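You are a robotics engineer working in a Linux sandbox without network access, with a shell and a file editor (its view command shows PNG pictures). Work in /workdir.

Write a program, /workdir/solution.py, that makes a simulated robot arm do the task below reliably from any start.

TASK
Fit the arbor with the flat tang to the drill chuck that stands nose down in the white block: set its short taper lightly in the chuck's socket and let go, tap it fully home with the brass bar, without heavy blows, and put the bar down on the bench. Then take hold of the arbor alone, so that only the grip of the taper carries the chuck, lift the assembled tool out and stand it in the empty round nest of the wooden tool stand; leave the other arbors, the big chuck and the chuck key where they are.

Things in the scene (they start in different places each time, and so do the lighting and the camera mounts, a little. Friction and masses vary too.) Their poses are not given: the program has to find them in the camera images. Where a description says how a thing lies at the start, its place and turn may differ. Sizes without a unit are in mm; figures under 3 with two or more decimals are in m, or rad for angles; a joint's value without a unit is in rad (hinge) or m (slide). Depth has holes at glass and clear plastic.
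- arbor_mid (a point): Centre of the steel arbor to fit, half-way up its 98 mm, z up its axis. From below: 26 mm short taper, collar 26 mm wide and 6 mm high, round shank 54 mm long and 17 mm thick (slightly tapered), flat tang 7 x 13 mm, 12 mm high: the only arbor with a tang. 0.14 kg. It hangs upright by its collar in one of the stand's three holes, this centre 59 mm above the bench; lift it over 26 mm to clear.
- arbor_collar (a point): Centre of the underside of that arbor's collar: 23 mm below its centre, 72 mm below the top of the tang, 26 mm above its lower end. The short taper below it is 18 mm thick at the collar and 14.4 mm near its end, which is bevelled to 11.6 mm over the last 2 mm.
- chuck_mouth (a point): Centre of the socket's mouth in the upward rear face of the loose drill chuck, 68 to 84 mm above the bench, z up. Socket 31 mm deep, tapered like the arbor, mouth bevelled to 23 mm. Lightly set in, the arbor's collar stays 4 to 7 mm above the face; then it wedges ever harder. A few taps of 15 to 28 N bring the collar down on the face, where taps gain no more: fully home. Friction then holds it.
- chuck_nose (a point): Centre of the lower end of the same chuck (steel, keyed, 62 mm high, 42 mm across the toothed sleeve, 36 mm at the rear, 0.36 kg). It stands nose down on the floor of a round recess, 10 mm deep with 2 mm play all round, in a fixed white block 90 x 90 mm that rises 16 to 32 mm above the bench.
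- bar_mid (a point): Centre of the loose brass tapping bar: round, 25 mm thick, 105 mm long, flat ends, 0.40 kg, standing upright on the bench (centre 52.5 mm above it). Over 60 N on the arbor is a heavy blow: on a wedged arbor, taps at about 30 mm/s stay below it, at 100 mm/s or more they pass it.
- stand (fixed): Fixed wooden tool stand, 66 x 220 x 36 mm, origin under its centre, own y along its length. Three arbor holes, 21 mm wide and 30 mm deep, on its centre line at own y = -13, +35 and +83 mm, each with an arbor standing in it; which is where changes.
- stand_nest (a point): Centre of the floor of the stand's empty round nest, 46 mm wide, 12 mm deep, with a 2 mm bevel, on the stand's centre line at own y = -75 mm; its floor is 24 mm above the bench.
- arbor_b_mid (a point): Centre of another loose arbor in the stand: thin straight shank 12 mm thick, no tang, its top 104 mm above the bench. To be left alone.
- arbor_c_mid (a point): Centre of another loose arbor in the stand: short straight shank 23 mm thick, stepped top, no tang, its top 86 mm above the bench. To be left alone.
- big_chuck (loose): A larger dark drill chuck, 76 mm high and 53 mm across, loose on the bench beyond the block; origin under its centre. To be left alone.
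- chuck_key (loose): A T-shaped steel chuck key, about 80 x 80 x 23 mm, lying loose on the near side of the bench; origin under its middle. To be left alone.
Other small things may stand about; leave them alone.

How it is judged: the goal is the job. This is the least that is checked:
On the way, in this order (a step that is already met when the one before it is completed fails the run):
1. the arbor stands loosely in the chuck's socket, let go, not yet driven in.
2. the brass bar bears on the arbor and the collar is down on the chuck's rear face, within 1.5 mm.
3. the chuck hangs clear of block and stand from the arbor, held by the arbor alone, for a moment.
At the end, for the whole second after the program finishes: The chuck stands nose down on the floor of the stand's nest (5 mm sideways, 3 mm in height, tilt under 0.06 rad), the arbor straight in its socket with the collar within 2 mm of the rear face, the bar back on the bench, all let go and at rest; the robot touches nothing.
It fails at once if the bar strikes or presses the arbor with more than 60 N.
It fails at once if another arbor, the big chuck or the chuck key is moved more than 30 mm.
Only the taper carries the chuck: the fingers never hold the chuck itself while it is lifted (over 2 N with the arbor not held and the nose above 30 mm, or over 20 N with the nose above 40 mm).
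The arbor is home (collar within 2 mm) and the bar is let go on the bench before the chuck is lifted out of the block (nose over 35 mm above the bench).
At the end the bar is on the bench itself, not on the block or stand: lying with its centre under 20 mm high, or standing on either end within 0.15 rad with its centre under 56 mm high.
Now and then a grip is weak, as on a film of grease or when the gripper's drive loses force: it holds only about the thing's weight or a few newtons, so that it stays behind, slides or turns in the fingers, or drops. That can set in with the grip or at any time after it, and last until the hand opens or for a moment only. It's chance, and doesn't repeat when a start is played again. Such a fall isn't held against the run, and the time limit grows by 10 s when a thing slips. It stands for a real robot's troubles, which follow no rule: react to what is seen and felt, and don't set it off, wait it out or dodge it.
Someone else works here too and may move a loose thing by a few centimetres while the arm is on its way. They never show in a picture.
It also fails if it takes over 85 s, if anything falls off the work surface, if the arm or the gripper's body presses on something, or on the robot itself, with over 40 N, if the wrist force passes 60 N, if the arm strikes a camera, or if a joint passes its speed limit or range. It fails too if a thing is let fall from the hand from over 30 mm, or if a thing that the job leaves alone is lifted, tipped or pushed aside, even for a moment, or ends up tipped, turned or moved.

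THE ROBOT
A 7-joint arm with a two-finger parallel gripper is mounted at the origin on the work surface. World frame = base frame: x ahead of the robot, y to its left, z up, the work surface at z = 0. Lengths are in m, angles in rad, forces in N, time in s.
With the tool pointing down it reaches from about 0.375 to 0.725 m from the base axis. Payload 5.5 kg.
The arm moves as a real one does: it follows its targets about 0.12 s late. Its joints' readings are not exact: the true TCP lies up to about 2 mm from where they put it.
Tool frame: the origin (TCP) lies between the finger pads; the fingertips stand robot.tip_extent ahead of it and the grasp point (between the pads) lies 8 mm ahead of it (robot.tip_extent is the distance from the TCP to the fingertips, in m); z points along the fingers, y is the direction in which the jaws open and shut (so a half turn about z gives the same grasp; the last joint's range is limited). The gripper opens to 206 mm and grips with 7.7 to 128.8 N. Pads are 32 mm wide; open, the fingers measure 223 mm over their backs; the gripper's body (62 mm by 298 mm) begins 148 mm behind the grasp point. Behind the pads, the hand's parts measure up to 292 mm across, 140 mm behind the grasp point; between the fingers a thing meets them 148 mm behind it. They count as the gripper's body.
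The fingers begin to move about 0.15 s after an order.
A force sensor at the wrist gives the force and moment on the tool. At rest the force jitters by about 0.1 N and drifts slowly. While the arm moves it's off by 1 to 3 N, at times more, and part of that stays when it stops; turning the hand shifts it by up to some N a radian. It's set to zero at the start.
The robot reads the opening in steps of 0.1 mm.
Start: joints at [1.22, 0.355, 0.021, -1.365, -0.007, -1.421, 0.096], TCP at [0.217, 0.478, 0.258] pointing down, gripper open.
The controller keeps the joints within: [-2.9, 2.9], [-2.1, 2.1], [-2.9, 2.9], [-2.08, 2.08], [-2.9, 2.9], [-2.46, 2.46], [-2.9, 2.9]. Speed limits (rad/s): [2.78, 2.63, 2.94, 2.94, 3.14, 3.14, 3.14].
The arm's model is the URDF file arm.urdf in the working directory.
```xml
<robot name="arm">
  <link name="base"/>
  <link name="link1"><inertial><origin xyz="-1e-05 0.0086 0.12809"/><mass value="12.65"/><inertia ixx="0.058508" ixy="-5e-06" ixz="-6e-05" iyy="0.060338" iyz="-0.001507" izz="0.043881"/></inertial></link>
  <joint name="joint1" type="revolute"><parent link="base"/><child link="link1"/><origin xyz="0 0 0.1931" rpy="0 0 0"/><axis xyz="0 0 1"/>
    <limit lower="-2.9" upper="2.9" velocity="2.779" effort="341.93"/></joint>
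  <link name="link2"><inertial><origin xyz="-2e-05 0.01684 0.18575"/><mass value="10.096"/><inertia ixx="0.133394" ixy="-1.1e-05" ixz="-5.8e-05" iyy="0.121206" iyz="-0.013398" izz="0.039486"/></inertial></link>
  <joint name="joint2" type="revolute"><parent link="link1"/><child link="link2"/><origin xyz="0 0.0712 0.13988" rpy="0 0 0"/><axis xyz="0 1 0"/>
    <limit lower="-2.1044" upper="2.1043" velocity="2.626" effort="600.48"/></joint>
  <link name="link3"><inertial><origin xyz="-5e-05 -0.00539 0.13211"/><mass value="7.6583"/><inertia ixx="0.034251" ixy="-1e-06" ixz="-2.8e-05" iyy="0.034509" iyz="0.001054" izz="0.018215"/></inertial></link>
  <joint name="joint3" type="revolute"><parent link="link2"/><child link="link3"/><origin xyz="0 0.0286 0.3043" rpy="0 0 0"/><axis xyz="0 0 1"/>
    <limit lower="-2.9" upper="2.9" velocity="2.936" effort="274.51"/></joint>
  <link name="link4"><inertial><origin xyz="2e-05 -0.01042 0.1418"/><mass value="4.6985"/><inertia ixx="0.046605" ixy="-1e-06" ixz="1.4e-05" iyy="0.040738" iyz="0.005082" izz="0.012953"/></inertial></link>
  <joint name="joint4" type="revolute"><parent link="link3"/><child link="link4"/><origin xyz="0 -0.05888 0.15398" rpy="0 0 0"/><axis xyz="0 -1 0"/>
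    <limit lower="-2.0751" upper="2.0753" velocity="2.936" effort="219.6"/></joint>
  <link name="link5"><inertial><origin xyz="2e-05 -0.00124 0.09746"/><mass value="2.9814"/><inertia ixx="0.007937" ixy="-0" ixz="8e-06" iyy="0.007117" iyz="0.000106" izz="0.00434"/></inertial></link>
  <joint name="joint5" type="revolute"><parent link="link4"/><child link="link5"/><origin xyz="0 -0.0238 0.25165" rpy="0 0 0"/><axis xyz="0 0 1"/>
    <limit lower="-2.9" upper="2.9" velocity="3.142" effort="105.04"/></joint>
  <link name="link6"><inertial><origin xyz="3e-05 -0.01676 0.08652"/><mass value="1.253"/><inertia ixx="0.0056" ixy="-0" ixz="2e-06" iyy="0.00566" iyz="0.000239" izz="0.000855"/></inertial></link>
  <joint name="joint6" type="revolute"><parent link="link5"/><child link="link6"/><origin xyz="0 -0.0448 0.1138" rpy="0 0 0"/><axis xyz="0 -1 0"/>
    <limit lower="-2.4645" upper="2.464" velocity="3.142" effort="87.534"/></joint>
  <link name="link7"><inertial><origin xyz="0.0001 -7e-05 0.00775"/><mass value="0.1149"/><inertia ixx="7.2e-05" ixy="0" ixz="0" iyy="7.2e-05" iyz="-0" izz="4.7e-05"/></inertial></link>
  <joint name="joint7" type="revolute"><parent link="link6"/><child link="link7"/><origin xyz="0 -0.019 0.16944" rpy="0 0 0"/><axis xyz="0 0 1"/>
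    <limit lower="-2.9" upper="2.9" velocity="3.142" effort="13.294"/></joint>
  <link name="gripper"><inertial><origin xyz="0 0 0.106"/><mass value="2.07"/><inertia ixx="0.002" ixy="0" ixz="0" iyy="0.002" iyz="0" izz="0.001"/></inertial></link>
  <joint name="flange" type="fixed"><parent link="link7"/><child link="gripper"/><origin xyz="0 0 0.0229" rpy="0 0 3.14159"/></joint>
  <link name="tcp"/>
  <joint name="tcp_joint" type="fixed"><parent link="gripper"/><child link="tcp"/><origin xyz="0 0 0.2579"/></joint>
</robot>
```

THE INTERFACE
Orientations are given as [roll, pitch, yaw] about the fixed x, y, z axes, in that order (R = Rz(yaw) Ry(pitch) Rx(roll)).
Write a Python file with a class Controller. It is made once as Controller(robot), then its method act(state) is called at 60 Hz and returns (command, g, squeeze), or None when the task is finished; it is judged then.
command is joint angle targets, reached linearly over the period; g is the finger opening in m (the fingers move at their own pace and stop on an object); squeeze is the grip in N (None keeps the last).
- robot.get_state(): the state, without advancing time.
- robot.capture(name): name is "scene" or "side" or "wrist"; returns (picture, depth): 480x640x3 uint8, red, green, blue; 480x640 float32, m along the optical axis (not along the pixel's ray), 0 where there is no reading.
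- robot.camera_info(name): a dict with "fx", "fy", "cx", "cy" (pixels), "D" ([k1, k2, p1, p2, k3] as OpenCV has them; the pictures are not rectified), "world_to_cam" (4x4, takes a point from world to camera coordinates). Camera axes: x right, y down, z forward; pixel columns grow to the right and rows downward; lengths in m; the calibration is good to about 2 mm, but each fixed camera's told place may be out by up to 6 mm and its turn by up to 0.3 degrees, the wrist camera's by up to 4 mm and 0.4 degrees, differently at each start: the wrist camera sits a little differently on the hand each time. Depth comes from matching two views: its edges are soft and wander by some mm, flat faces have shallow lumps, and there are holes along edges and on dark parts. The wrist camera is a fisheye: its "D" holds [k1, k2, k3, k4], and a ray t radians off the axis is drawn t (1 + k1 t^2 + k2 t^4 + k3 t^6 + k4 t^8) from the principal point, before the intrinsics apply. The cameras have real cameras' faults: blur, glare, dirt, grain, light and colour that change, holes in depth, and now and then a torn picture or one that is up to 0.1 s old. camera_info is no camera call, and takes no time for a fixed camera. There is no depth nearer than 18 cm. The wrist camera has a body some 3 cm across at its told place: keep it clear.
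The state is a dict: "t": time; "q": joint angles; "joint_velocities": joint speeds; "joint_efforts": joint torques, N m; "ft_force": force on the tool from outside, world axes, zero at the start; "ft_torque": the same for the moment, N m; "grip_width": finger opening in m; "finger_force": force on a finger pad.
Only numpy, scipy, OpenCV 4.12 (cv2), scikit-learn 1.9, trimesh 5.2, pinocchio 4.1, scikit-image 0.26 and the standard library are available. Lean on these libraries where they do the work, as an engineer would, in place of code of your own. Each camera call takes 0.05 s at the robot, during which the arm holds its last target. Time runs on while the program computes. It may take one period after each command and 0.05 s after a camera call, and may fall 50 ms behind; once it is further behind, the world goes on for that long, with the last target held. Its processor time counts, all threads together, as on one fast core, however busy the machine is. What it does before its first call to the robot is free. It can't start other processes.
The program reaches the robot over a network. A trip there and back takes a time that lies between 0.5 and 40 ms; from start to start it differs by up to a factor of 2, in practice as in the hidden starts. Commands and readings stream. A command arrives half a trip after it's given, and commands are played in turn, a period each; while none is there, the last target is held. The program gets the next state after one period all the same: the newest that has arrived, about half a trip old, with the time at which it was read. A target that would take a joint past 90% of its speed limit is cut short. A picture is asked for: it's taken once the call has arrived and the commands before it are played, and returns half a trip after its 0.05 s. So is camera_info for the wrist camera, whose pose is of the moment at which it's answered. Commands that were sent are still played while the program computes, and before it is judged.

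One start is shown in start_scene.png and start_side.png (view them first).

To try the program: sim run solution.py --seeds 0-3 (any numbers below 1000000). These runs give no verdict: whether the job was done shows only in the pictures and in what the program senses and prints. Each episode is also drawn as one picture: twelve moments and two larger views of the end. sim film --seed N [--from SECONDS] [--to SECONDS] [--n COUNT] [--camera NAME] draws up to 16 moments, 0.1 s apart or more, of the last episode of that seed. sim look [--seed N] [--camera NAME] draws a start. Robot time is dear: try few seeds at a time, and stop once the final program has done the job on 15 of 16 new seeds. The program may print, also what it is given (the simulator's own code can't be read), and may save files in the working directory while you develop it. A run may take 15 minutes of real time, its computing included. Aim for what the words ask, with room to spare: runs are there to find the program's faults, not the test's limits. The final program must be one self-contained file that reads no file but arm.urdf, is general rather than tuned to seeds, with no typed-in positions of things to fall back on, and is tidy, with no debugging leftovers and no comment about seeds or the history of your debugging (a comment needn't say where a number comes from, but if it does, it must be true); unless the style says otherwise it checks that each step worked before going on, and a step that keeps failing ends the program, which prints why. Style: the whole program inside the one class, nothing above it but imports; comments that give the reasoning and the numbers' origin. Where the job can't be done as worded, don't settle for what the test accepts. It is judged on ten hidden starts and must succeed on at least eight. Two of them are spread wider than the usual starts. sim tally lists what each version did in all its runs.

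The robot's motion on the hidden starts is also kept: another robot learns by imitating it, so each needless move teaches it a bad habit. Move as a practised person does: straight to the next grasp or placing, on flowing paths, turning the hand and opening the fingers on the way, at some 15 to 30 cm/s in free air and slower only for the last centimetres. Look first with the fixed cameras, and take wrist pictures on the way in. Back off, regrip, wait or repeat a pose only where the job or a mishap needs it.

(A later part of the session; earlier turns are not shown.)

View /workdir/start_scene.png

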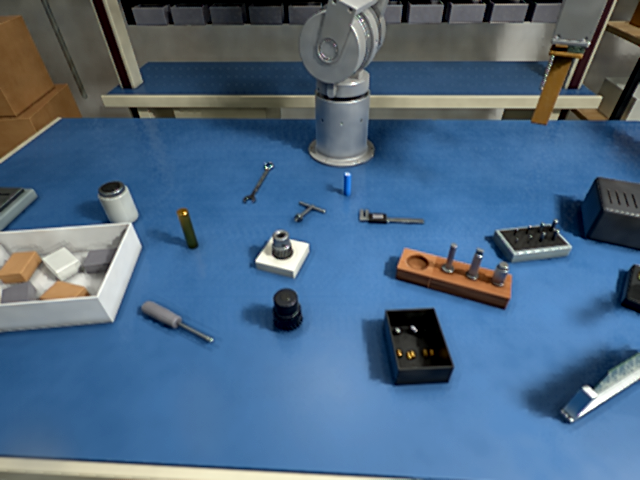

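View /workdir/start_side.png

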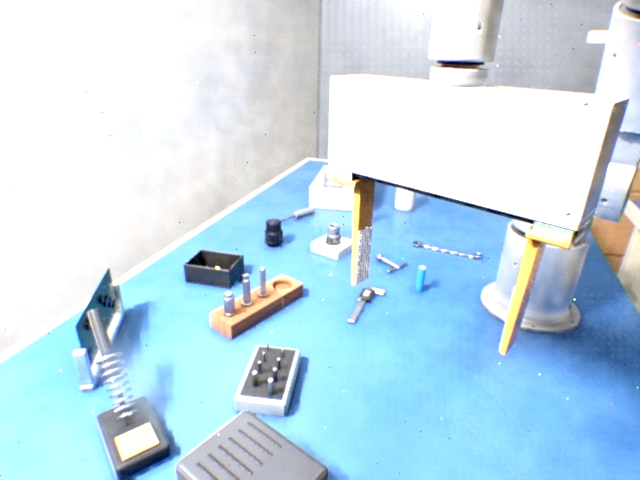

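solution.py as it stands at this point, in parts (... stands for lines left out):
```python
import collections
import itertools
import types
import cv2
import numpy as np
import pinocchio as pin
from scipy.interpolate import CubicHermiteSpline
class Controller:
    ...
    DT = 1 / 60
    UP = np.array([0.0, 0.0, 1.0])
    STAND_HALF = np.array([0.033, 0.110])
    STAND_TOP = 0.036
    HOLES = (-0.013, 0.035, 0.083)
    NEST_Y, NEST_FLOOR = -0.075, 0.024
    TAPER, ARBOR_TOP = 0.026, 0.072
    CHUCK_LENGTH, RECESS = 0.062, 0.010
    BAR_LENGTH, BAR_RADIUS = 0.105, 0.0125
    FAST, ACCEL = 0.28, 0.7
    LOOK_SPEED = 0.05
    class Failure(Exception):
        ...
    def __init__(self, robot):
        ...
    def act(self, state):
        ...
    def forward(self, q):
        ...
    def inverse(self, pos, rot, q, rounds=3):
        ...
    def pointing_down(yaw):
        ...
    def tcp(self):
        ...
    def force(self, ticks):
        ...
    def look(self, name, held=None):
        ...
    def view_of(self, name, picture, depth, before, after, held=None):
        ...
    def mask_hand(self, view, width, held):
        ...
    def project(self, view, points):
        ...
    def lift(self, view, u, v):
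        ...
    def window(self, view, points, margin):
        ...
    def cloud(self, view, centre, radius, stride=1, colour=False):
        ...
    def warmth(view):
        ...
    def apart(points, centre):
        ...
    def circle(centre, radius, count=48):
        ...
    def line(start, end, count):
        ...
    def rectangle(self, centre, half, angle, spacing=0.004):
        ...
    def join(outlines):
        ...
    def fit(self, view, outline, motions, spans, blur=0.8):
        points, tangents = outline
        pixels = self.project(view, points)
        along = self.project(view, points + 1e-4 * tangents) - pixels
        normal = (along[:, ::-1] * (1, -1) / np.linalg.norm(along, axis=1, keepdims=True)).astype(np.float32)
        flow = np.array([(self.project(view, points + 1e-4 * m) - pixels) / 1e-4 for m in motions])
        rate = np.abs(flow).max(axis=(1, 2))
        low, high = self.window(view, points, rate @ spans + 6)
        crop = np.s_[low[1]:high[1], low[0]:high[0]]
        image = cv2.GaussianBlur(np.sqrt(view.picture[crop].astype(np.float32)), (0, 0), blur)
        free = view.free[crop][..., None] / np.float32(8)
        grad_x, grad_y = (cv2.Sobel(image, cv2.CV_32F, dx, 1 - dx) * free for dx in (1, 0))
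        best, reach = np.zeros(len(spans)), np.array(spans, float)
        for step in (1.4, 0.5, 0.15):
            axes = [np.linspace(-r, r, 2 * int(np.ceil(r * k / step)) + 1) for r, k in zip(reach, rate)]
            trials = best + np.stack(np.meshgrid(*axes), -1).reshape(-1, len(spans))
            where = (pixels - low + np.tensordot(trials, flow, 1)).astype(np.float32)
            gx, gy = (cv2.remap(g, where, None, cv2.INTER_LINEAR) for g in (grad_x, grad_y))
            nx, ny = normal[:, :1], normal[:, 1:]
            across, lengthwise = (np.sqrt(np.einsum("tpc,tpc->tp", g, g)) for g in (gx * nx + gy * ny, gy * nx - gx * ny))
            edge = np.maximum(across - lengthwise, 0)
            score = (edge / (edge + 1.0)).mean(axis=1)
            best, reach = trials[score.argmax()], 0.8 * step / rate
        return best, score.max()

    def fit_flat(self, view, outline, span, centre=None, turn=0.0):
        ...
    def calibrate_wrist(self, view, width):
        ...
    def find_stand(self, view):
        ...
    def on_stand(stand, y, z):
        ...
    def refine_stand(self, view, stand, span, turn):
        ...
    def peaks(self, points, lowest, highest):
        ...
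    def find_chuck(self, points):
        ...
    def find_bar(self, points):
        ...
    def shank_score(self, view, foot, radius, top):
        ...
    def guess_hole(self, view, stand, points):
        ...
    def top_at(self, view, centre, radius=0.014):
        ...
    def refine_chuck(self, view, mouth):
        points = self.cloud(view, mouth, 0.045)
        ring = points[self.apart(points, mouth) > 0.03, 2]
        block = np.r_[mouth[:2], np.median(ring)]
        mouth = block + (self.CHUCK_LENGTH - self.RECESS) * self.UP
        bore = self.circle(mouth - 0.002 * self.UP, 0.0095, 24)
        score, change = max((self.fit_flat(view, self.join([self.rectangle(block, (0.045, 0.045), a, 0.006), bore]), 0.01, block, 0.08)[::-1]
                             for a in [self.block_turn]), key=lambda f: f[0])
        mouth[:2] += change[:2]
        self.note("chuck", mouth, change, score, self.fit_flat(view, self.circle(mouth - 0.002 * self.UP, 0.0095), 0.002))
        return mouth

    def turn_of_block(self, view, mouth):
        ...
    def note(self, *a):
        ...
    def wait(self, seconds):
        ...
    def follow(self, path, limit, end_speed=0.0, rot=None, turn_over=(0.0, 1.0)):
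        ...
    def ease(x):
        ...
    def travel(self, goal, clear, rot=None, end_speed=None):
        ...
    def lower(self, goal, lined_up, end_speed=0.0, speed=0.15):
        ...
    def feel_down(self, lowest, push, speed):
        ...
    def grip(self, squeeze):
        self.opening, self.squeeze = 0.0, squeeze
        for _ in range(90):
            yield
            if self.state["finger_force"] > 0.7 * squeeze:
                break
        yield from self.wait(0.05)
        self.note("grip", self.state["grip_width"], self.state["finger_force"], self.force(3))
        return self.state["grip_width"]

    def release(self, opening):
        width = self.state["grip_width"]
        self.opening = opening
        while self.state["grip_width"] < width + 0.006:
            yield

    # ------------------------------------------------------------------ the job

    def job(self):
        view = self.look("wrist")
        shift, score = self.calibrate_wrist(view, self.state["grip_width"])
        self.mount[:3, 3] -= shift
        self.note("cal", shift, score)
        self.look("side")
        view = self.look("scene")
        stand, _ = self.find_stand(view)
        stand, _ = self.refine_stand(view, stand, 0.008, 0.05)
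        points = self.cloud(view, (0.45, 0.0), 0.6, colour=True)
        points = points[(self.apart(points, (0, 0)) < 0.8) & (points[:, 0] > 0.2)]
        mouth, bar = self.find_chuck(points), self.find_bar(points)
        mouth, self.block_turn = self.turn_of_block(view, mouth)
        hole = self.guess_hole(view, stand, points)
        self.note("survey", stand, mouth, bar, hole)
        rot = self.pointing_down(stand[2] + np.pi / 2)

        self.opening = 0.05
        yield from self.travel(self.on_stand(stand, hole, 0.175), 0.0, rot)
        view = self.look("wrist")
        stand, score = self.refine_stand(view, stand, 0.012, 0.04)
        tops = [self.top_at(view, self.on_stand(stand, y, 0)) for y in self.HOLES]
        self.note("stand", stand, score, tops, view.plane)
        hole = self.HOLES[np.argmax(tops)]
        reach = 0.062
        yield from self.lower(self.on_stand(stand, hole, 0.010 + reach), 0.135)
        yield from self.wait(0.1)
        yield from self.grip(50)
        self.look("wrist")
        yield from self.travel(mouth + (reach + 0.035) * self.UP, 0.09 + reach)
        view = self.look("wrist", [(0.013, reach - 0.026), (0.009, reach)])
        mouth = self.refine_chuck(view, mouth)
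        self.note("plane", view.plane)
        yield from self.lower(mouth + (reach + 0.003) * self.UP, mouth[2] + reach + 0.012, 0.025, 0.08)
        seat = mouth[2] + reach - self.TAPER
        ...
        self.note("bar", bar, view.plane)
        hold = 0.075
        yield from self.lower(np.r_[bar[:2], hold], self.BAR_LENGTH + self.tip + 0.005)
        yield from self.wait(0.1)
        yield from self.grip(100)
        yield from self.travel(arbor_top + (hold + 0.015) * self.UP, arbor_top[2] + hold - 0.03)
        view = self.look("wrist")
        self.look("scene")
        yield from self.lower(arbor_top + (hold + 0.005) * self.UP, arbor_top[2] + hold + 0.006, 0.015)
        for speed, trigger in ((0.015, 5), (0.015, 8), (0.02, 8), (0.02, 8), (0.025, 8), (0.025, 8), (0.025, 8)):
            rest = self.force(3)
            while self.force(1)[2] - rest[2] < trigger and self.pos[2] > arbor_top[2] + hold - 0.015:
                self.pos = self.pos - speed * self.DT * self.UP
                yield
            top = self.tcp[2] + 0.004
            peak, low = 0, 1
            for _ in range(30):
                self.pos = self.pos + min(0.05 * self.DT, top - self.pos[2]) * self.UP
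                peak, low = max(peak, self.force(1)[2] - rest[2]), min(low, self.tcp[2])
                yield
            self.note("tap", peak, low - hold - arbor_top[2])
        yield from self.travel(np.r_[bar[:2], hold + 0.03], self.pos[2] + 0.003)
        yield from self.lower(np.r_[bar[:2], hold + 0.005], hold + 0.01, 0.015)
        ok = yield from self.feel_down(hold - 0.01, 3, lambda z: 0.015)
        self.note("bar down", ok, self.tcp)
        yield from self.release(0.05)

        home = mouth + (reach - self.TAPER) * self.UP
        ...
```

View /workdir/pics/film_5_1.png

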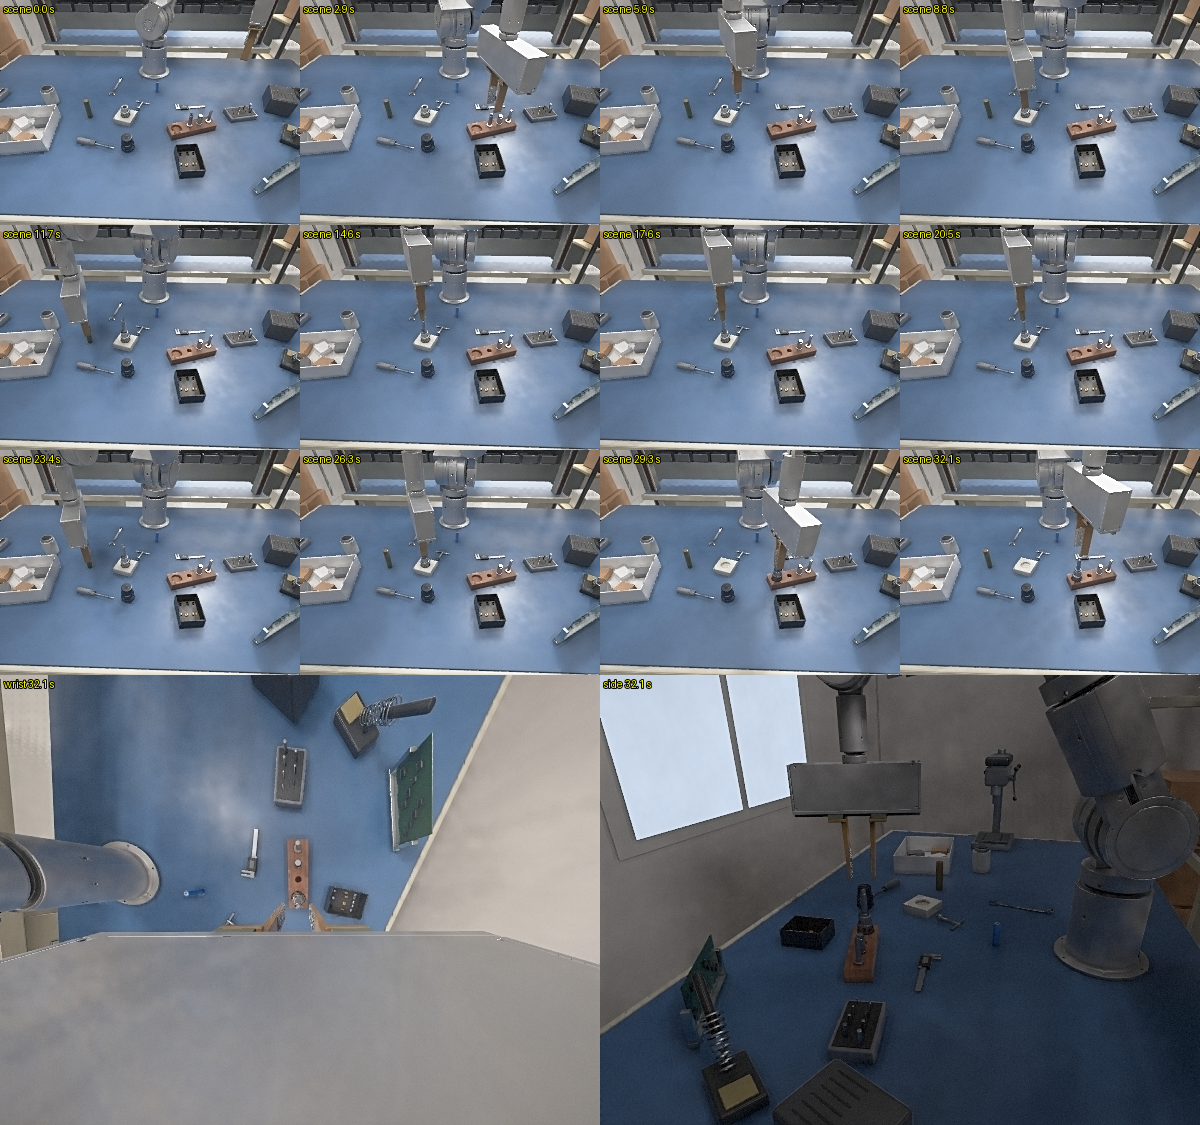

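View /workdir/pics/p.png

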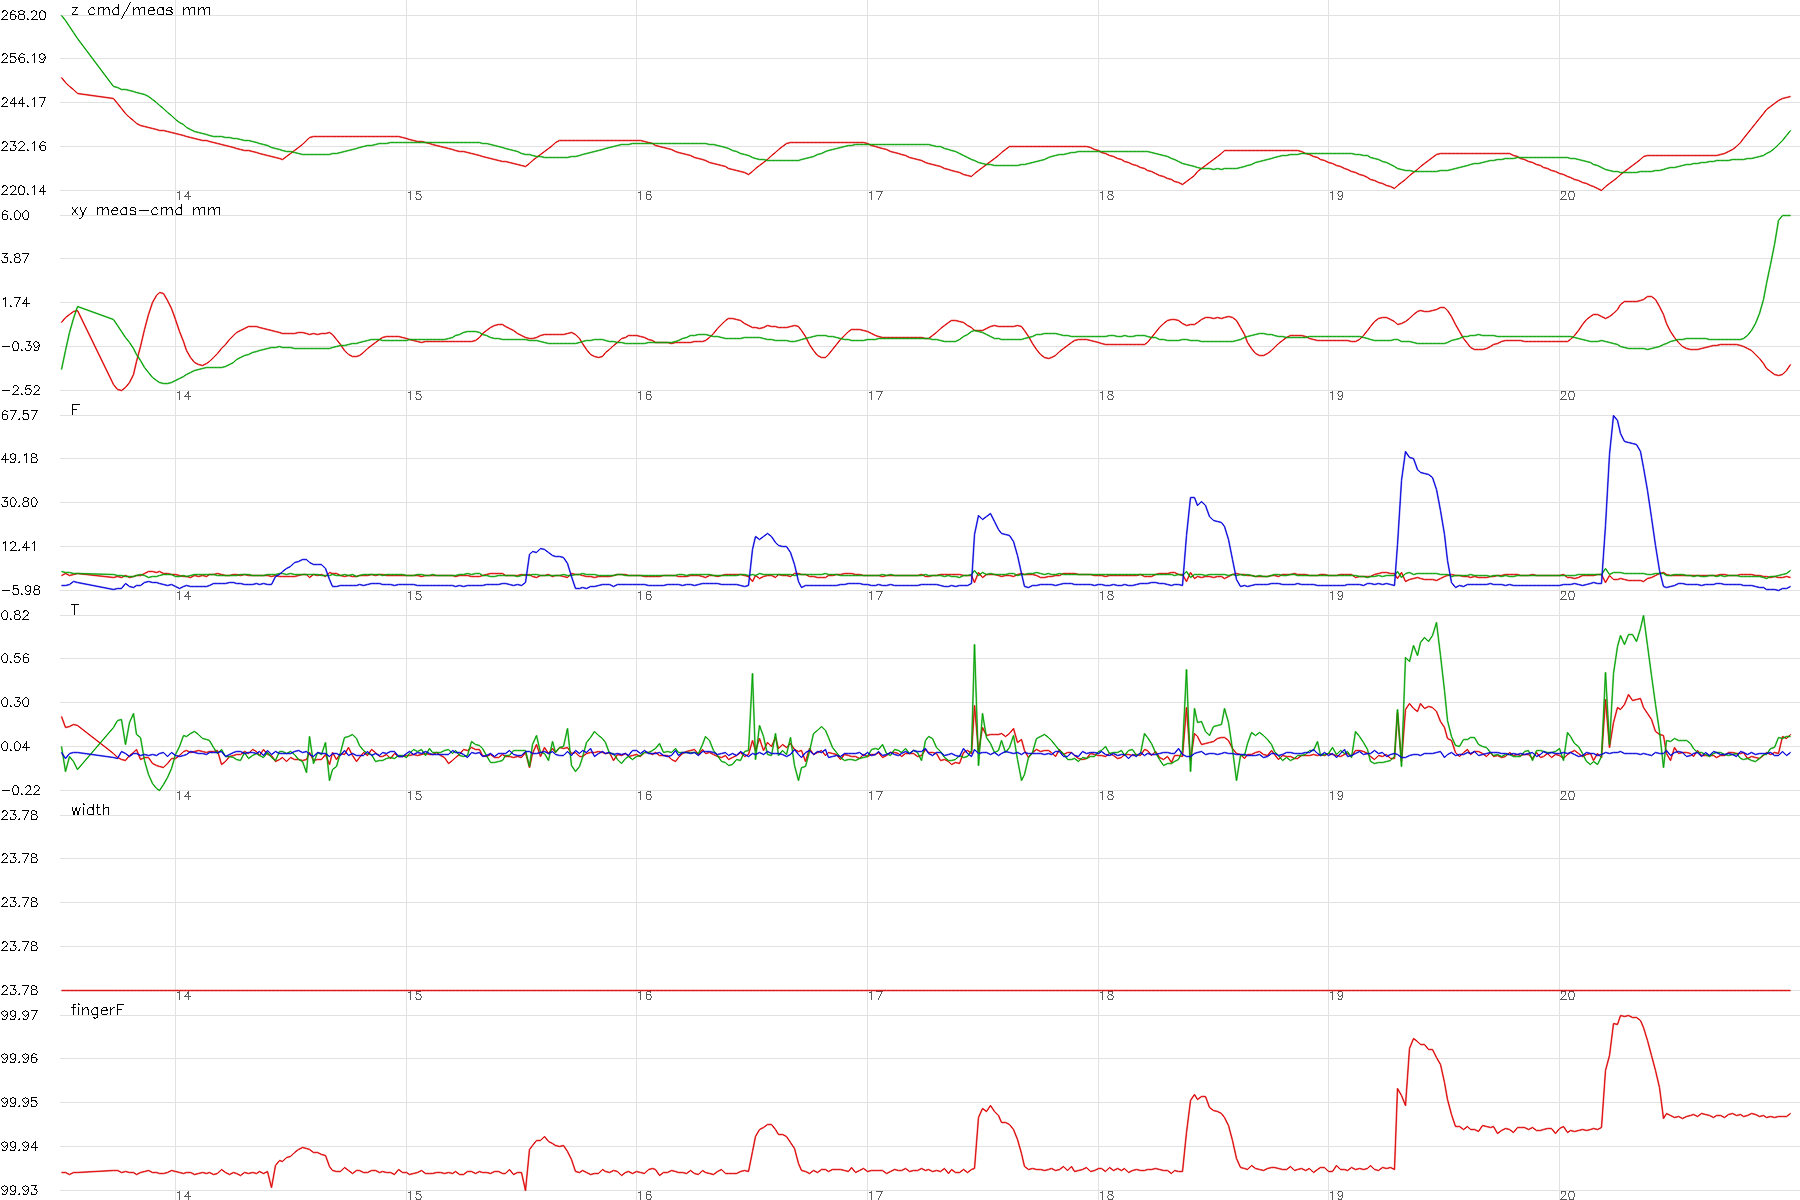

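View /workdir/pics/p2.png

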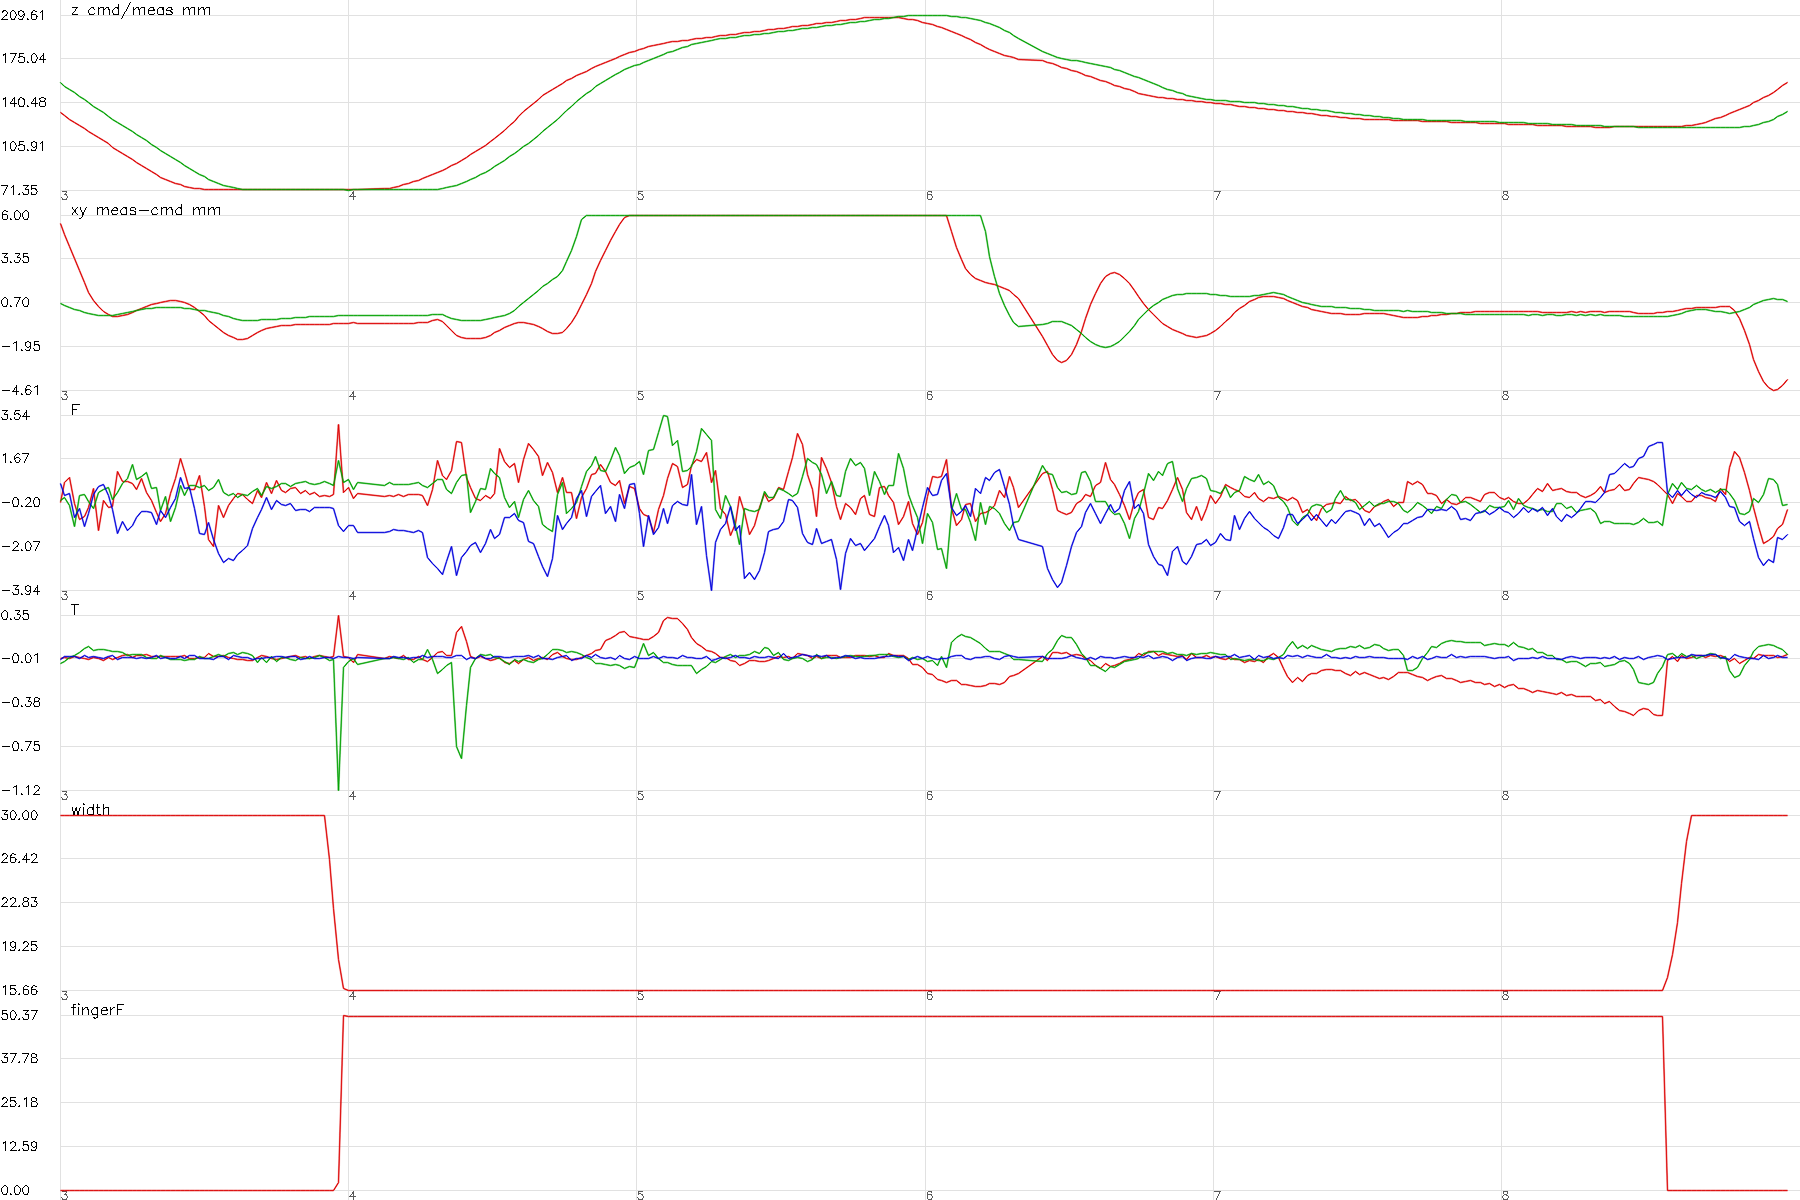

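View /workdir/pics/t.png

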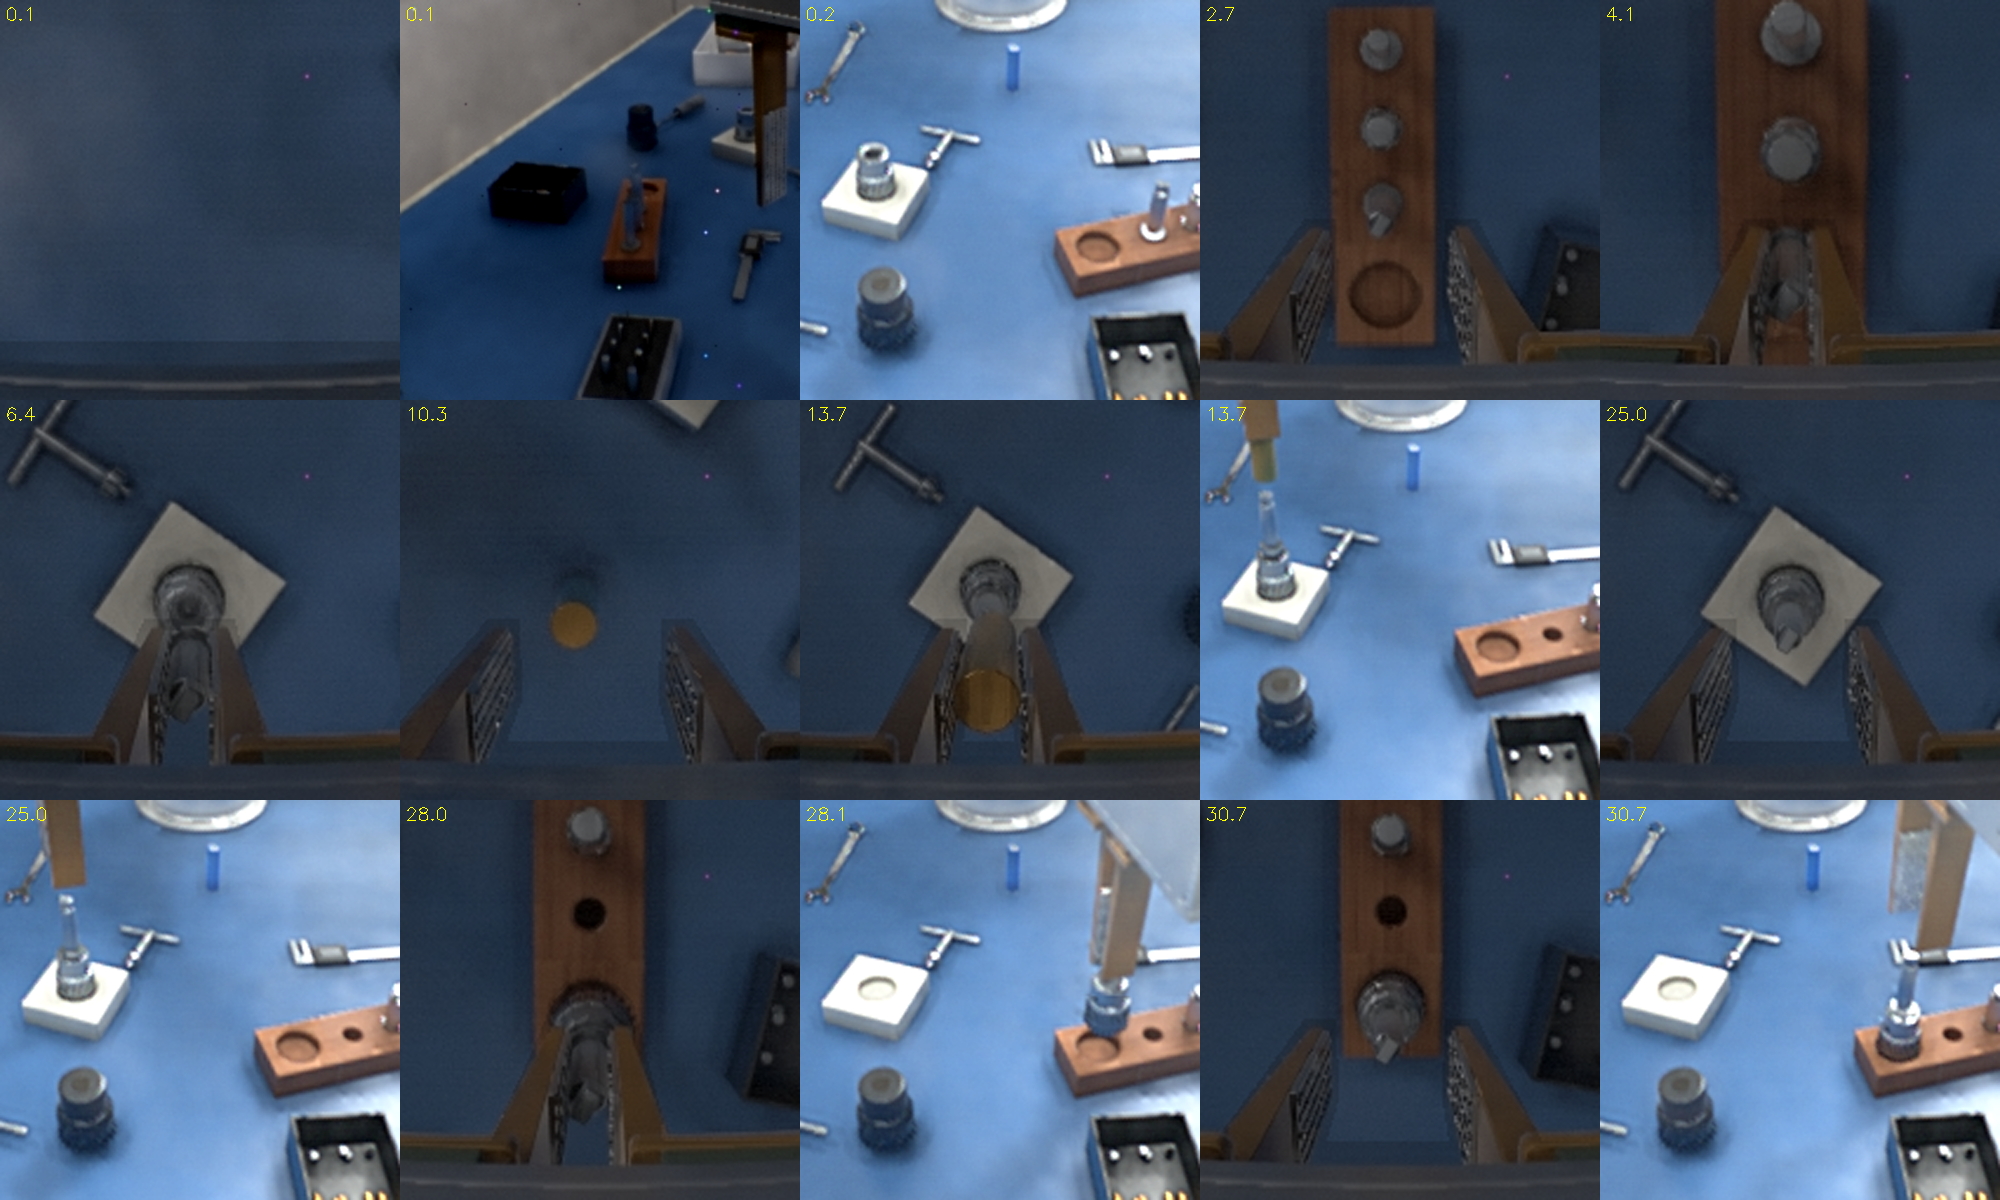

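```bash
cd /workdir; cat > dev/a.py <<'E'
import pickle,glob,numpy as np
d=pickle.load(open(glob.glob('data/r_*d5b5*')[0],'rb'))
for s in d['st']:
    t=s['t']
    if 14.3<t<14.72 or 15.45<t<15.78 or 16.42<t<16.75 or 17.38<t<17.72 or 18.3<t<18.65 or 19.2<t<19.6 or 20.1<t<20.5: print(f"{t:.3f} {s['cmd'][2]*1e3:.2f} {s['p'][2]*1e3:.2f} {s['ft_force'][2]+4:.1f}",end=' | ' if round(t*60)%4 else '\n')
E
python3 dev/a.py
```

```text
14.317 230.86 233.60 0.4 | 14.333 230.61 233.36 0.5
14.350 230.36 233.10 0.5 | 14.367 230.11 232.83 0.5 | 14.383 229.86 232.54 0.6 | 14.400 229.61 232.24 0.5
14.417 229.36 231.94 0.4 | 14.433 229.11 231.65 3.7 | 14.450 228.86 231.36 4.5 | 14.467 228.61 231.09 5.7
14.483 229.44 230.84 7.0 | 14.500 230.27 230.61 7.7 | 14.517 231.11 230.40 9.5 | 14.533 231.94 230.20 10.2
14.550 232.77 230.03 10.8 | 14.567 233.61 229.92 10.8 | 14.583 234.44 229.88 9.5 | 14.600 234.84 229.90 8.7
14.617 234.84 229.90 8.9 | 14.633 234.84 229.89 8.6 | 14.650 234.84 229.90 6.9 | 14.667 234.84 229.97 2.5
14.683 234.84 230.07 -0.7 | 14.700 234.84 230.26 -0.4 | 14.717 234.84 230.47 0.1 | 15.467 227.34 230.91 -0.0
15.483 227.09 230.61 0.3 | 15.500 226.84 230.30 -0.1 | 15.517 226.59 230.01 1.0 | 15.533 227.42 229.82 12.9
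15.550 228.26 229.60 14.2 | 15.567 229.09 229.41 13.7 | 15.583 229.92 229.30 15.3 | 15.600 230.76 229.19 15.2
15.617 231.59 229.14 13.7 | 15.633 232.42 229.14 12.5 | 15.650 233.26 229.14 12.2 | 15.667 233.82 229.14 12.1
15.683 233.82 229.14 11.7 | 15.700 233.82 229.16 9.0 | 15.717 233.82 229.23 3.7 | 15.733 233.82 229.35 -1.3
15.750 233.82 229.55 -1.3 | 15.767 233.82 229.80 -1.0 | 16.433 225.49 230.69 0.4 | 16.450 225.15 230.30 0.1 | 16.467 224.82 229.90 -0.6
16.483 224.49 229.51 -0.2 | 16.500 225.32 229.16 15.0 | 16.517 226.15 228.91 20.6 | 16.533 226.99 228.60 19.3
16.550 227.82 228.40 20.7 | 16.567 228.65 228.25 21.9 | 16.583 229.49 228.15 20.5 | 16.600 230.32 228.13 17.8
16.617 231.15 228.13 16.6 | 16.633 231.99 228.13 16.5 | 16.650 232.82 228.14 16.1 | 16.667 233.16 228.15 13.9
16.683 233.16 228.21 8.7 | 16.700 233.16 228.31 1.5 | 16.717 233.16 228.49 -0.9 | 16.733 233.16 228.75 -0.2
17.383 225.16 230.60 -0.4 | 17.400 224.83 230.15 -0.2
17.417 224.50 229.67 0.1 | 17.433 224.16 229.16 0.1 | 17.450 223.83 228.64 0.8 | 17.467 224.66 228.17 21.3
17.483 225.50 227.82 29.2 | 17.500 226.33 227.45 27.7 | 17.517 227.16 227.21 28.9 | 17.533 228.00 227.04 30.3
17.550 228.83 226.95 26.6 | 17.567 229.66 226.92 23.4 | 17.583 230.50 226.93 21.8 | 17.600 231.33 226.92 21.5
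17.617 232.16 226.92 21.0 | 17.633 232.17 226.94 18.5 | 17.650 232.17 226.99 12.6 | 17.667 232.17 227.09 5.2
17.683 232.17 227.24 -0.4 | 17.700 232.17 227.46 -0.8 | 17.717 232.17 227.73 -0.2 | 18.317 223.00 228.87 0.0 | 18.333 222.59 228.43 0.3
18.350 222.17 227.98 0.5 | 18.367 221.75 227.51 -0.0 | 18.383 222.59 227.08 20.8 | 18.400 223.42 226.82 36.9
18.417 224.25 226.46 36.7 | 18.433 225.09 226.23 33.5 | 18.450 225.92 226.06 35.2 | 18.467 226.75 225.96 33.5
18.483 227.59 225.92 29.0 | 18.500 228.42 225.91 27.2 | 18.517 229.25 225.91 26.8 | 18.533 230.09 225.91 26.5
18.550 230.92 225.92 24.7 | 18.567 231.08 225.96 19.0 | 18.583 231.08 226.04 11.0 | 18.600 231.08 226.18 2.4
18.617 231.08 226.37 -0.7 | 18.633 231.08 226.63 -0.1 | 19.217 222.33 228.48 0.7 | 19.233 221.91 228.07 0.5 | 19.250 221.49 227.63 0.7 | 19.267 221.08 227.16 0.2
19.283 220.66 226.66 -0.1 | 19.300 221.49 226.14 17.3 | 19.317 222.33 225.86 44.1 | 19.333 223.16 225.55 56.4
19.350 223.99 225.39 53.7 | 19.367 224.83 225.31 53.3 | 19.383 225.66 225.29 48.7 | 19.400 226.49 225.28 47.4
19.417 227.33 225.28 46.8 | 19.433 228.16 225.27 46.7 | 19.450 228.99 225.28 45.4 | 19.467 229.83 225.32 40.3
19.483 230.14 225.38 31.6 | 19.500 230.14 225.49 21.5 | 19.517 230.14 225.63 10.5 | 19.533 230.14 225.80 1.1
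19.550 230.14 226.02 -0.8 | 19.567 230.14 226.28 0.0 | 19.583 230.14 226.52 -0.4 | 20.117 221.81 228.00 0.3 | 20.133 221.39 227.64 0.7
20.150 220.98 227.23 1.0 | 20.167 220.56 226.77 0.9 | 20.183 220.14 226.26 0.8 | 20.200 220.98 225.75 25.3
20.217 221.81 225.48 54.8 | 20.233 222.64 225.24 71.6 | 20.250 223.48 225.12 69.3 | 20.267 224.31 225.08 63.7
20.283 225.14 225.08 60.5 | 20.300 225.98 225.08 59.9 | 20.317 226.81 225.08 59.6 | 20.333 227.64 225.07 59.2
20.350 228.48 225.09 56.2 | 20.367 229.31 225.14 49.6 | 20.383 229.75 225.21 39.7 | 20.400 229.75 225.33 28.3
20.417 229.75 225.46 16.8 | 20.433 229.75 225.63 6.3 | 20.450 229.75 225.81 -0.4 | 20.467 229.75 226.02 -0.8
20.483 229.75 226.23 -0.4 |
```

```bash
cd /workdir; python3 - <<'E'
s=open('dev/part2.py').read()
a=s.index("        for speed, trigger in ((0.015, 5)"); b=s.index("        yield from self.travel(np.r_[bar[:2], hold + 0.03]")
s=s[:a]+'''        level = arbor_top[2] + hold
        for k, trigger in enumerate((14, 20, 25, 28, 28, 28, 28, 28)):
            rest = self.force(3)
            while self.force(1)[2] - rest[2] < trigger and self.pos[2] > level - 0.012:
                self.pos = self.pos - (0.03 if self.pos[2] > level + 0.001 else 0.01) * self.DT * self.UP
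                yield
            top = self.tcp[2] + 0.005
            peak, low = 0, 1
            for _ in range(18):
                self.pos = self.pos + min(0.06 * self.DT, top - self.pos[2]) * self.UP
                peak, low = max(peak, self.force(1)[2] - rest[2]), min(low, self.tcp[2])
                yield
            gain, level = level - low - peak / 85000, low + peak / 85000
            self.note("tap", peak, gain, level - hold - mouth[2] - 0.072)
            if k > 2 and gain < 0.0002:
                break
'''+s[b:]
s=s.replace('''        return self.state["grip_width"]

''','''        self.held = self.state["grip_width"]
        return self.state["grip_width"]

''').replace('''        self.opening = opening
''','''        self.opening, self.held = opening, None
''').replace('''    def job(self):
''','''    def job(self):
        self.held = None
        for _ in self.work():
            if self.held and self.state["grip_width"] < self.held - 0.004:
                self.note("DROP", self.state["grip_width"], self.tcp)
                for i in range(4):
                    yield from self.wait(0.5)
                    self.look("wrist")
                    self.look("scene")
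                return
            yield

    def work(self):
''').replace('''        yield from self.grip(50)
        self.look("wrist")
''','''        yield from self.grip(50)
''').replace("bore = self.circle(mouth - 0.002 * self.UP, 0.0095, 24)","bore = self.circle(block, 0.0225, 24)").replace('''        view = self.look("wrist")
        self.look("scene")
''','''        view = self.look("wrist")
''').replace('''drop)])
        self.look("scene")
''','''drop)])
''')
open('dev/part2.py','w').write(s)
s=open('dev/part1.py').read()
s=s.replace("free = view.free[crop][..., None] / np.float32(8)","free = view.free[crop][..., None] * np.float32(1.4 / image.mean())")
open('dev/part1.py','w').write(s)
E
cat dev/part1.py dev/part2.py > solution.py; cat solution.py dev/wrap.py > dev/run.py; sim run dev/run.py --seeds 4-7
```

```text
seed 4: stopped at 20.71 s: the force at the wrist passed 60 N (20.71 s, 0.19 s of it while the program computed)
  peaks (forces smoothed over 0.04 s; joint_speed as a share of its limit): {'wrist_N': 62.36, 'joint_speed': 0.3}
  printed:
    log 23590_f6f6
    0.02 cal [ 0.0014  0.0018 -0.005 ] 0.27186275
    0.02 guess [0.0949 0.0851 0.0959] [-0.0396 -0.19  ]
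    0.02 survey [ 0.5757  0.1613 -0.2953] [ 0.5733 -0.1454  0.077 ] [ 0.4253 -0.192   0.105 ] -0.013
    2.63 stand [ 0.5721  0.1617 -0.2903] 0.4099595 [0.108  0.0873 0.1049] [-0.0004 -0.0067 -0.0058]
    4.06 grip 0.015805 49.60867077112198 [ 7.7985 -4.5072 -0.6959]
    6.22 chuck [ 0.5698 -0.144   0.0775] [-0.0034  0.0014  0.0034] 0.4240552 (array([-0.0008,  0.0009]), 0.3152151)
    6.22 plane [-0.0047 -0.0037 -0.0113]
    8.39 seated True [ 0.0006 -0.      0.0414] 0.0053584835701162015
    10.16 bar [ 0.4141 -0.1952  0.105 ] [-0.0044 -0.0036 -0.0063]
    11.55 grip 0.02378 99.7330529987812 [ 0.0792  0.4007 -4.448 ]
    14.72 tap 17.246567956678863 0.0032562051463593546 0.002102278423756862
    15.64 tap 24.405839910584906 0.000719074488217068 0.001383203935539798
    16.56 tap 27.489540728735705 0.000461065512117832 0.0009221384234219671
    17.48 tap 31.27987674215776 0.0002966914867737484 0.000625446936648219
    18.39 tap 32.63490353425658 0.00018462500249424857 0.00044082193415394266
    20.64 bar down True [ 0.4144 -0.1947  0.0734]
seed 5: ran (39.93 s, 0.25 s of it while the program computed)
  peaks (forces smoothed over 0.04 s; joint_speed as a share of its limit): {'wrist_N': 45.94, 'joint_speed': 0.27}
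  printed:
    log 23590_c922
    0.02 cal [ 0.0042  0.0008 -0.0025] 0.5117789
    0.02 guess [0.097  0.0977 0.0832] [-0.2076  0.0091]
    0.02 survey [ 0.5104  0.1788 -0.1563] [ 0.5313 -0.0993  0.068 ] [ 0.5277 -0.3221  0.105 ] 0.035
    2.36 stand [ 0.5086  0.177  -0.1495] 0.34397733 [0.1054 0.1087 0.0877] [ 0.0001 -0.0034 -0.005 ]
    3.81 grip 0.01566 49.98147636651993 [-0.3502  0.5091  0.1623]
    6.03 chuck [ 0.5281 -0.1005  0.0688] [-0.0032 -0.0012 -0.0076] 0.53369683 (array([-0.0015,  0.0018]), 0.30992225)
    6.03 plane [-0.0018 -0.0033 -0.0049]
    6.94 seated True [0.0009 0.0011 0.059 ] 0.02304870104417614
    8.97 bar [ 0.5195 -0.3254  0.105 ] [-0.0025 -0.0029 -0.01  ]
    10.38 grip 0.02378 100.00103831291199 [-1.8606  0.2432  2.2522]
    14.49 tap 0.2058210815487409 0.01148344594714623 0.011565255097029895
    16.26 tap 0.8288546746793406 0.011587261395459602 -2.200629842967483e-05
    18.02 tap 0.5358949217025937 0.011577904559208603 -0.011599910857638271
    19.79 tap 0.7581491256058608 0.01153400685115457 -0.02313391770879286
    21.56 tap 1.082094058807178 0.011533334174340446 -0.0346672518831333
    23.32 tap 0.5185338138342668 0.011527207496306653 -0.046194459379439945
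    25.09 tap 0.7460508777946222 0.011608532759643833 -0.05780299213908377
    26.86 tap 0.910267521611285 0.011543588481118501 -0.06934658062020227
    29.18 bar down True [ 0.5199 -0.3257  0.0742]
    31.32 chuck [ 0.5283 -0.1007  0.0691] [ 0.0002 -0.0002  0.    ] 0.5728653 (array([-0.0005, -0.0008]), 0.71348256)
    31.32 top 0.0018025380563887472 [-0.0014 -0.0039 -0.0052]
    33.91 grip 0.000435 0.0 [ 0.0843 -0.4815 -0.0139]
    35.39 stand [ 0.5086  0.1781 -0.1446] 0.43454158 [-0.0005 -0.003  -0.0049]
    37.38 nest False [ 0.      0.     -0.0048]
seed 6: ran (29.64 s, 0.23 s of it while the program computed)
  peaks (forces smoothed over 0.04 s; joint_speed as a share of its limit): {'wrist_N': 44.07, 'joint_speed': 0.31}
  printed:
    log 23590_d7ce
    0.02 cal [ 0.0003  0.0012 -0.0079] 0.28241378
    0.02 guess [0.08   0.0976 0.0911] [-0.1061 -0.0848]
    0.02 survey [ 0.4412  0.1184 -0.0713] [ 0.4982 -0.0845  0.0743] [ 0.562  -0.2176  0.105 ] 0.035
    2.35 stand [ 0.4428  0.1156 -0.0776] 0.28206813 [0.0871 0.1085 0.1049] [-0.003  -0.0059 -0.0036]
    3.80 grip 0.01566 49.999091662466526 [-0.1913  0.8913  0.0618]
    5.77 chuck [ 0.4993 -0.0841  0.0748] [ 0.0011  0.0004 -0.0104] 0.27880466 (array([-0.0007, -0.0003]), 0.14611483)
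    5.77 plane [-0.0046 -0.0056 -0.0036]
    8.02 seated True [ 0.0004 -0.0006  0.0408] 0.004808844460852085
    9.78 bar [ 0.5588 -0.221   0.105 ] [-0.005  -0.0048 -0.0034]
    11.17 grip 0.02378 99.7118827700615 [ 0.0095 -0.0521 -3.6498]
    14.20 tap 17.669817552081284 0.0023875259865312657 0.0024213184743208244
    14.97 tap 20.61553769608345 0.0003223112299570874 0.002099007244363696
    15.93 tap 28.266052892592473 0.0006656118609873952 0.001433395383376293
    16.92 tap 32.23285901363111 0.0003114529706533552 0.0011219424127229677
    17.90 tap 32.892729236337416 0.0002235455330095375 0.0008983968797133951
    18.88 tap 35.894499561461544 0.00015475900071688215 0.0007436378789965198
    21.03 bar down True [ 0.5591 -0.2211  0.0741]
    22.90 chuck [ 0.4999 -0.0851  0.0749] [ 0.0006 -0.001   0.0039] 0.29815546 (array([-0.0029,  0.0033]), 0.07300787)
    22.90 top 0.07461978501650537 [-0.0048 -0.0048 -0.0036]
    24.22 grip 0.01537 80.00247359275818 [ 0.7949 -0.2917 -1.586 ]
    25.48 stand [ 0.4414  0.1167 -0.0811] 0.34038705 [-0.0037 -0.0052 -0.0037]
    27.12 nest True [ 0.0001 -0.0003 -0.0011]
seed 7: ran (30.37 s, 0.23 s of it while the program computed)
  peaks (forces smoothed over 0.04 s; joint_speed as a share of its limit): {'wrist_N': 53.59, 'joint_speed': 0.26}
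  printed:
    log 23591_a7fe
    0.02 cal [ 0.0006 -0.0003 -0.0057] 0.527362
    0.02 guess [0.0861 0.0979 0.1036] [-0.1657  0.0392]
    0.02 survey [ 0.589   0.2907 -0.1938] [ 0.5396 -0.0707  0.0714] [ 0.4952 -0.2709  0.105 ] 0.083
    2.34 stand [ 0.5877  0.288  -0.2055] 0.21470296 [0.0417 0.1038 0.1078] [ 0.0015 -0.008  -0.0018]
    3.79 grip 0.01566 49.97141154482961 [-0.1959 -0.4731 -1.7346]
    6.49 chuck [ 0.5412 -0.0724  0.0712] [ 0.0016 -0.0016 -0.0037] 0.50467074 (array([-0.0002,  0.001 ]), 0.35009405)
    6.49 plane [-0.001  -0.0072 -0.0011]
    8.67 seated True [ 0.0001 -0.0002  0.0416] 0.005620273787420166
    10.62 bar [ 0.4902 -0.2752  0.105 ] [-0.0024 -0.0068 -0.0011]
    11.97 grip 0.02378 99.97274994850159 [-0.3265  1.7426  1.6609]
    15.34 tap 17.356732433084627 0.0037378007787079565 0.0018824730087122071
    16.24 tap 22.811543280425465 0.0006041995041106302 0.001278273504601593
    17.19 tap 28.739643753758944 0.000610654291713752 0.0006676192128878405
    18.18 tap 31.78537930763218 0.00048219761151375187 0.00018542160137409447
    19.12 tap 34.41251819043865 0.00017794522906486006 7.476372309203616e-06
    21.48 bar down True [ 0.4915 -0.2732  0.0737]
    23.54 chuck [ 0.5412 -0.0724  0.0712] [ 0.     0.    -0.011] 0.58735234 (array([-0.0005,  0.0031]), 0.27731967)
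    23.54 top 0.07293564534373917 [-0.0012 -0.0076 -0.001 ]
    24.87 grip 0.01537 79.99952584505081 [ 0.7601 -0.539  -1.6779]
    26.65 stand [ 0.5902  0.2906 -0.1872] 0.42058492 [ 0.003  -0.0075 -0.01  ]
    27.88 nest True [ 0.0001 -0.0002  0.0028]
seed 4 drawn, picture: /workdir/pics/film_9_4.png
seed 5 drawn, picture: /workdir/pics/film_9_5.png
seed 6 drawn, picture: /workdir/pics/film_9_6.png
seed 7 drawn, picture: /workdir/pics/film_9_7.png
4 run
```

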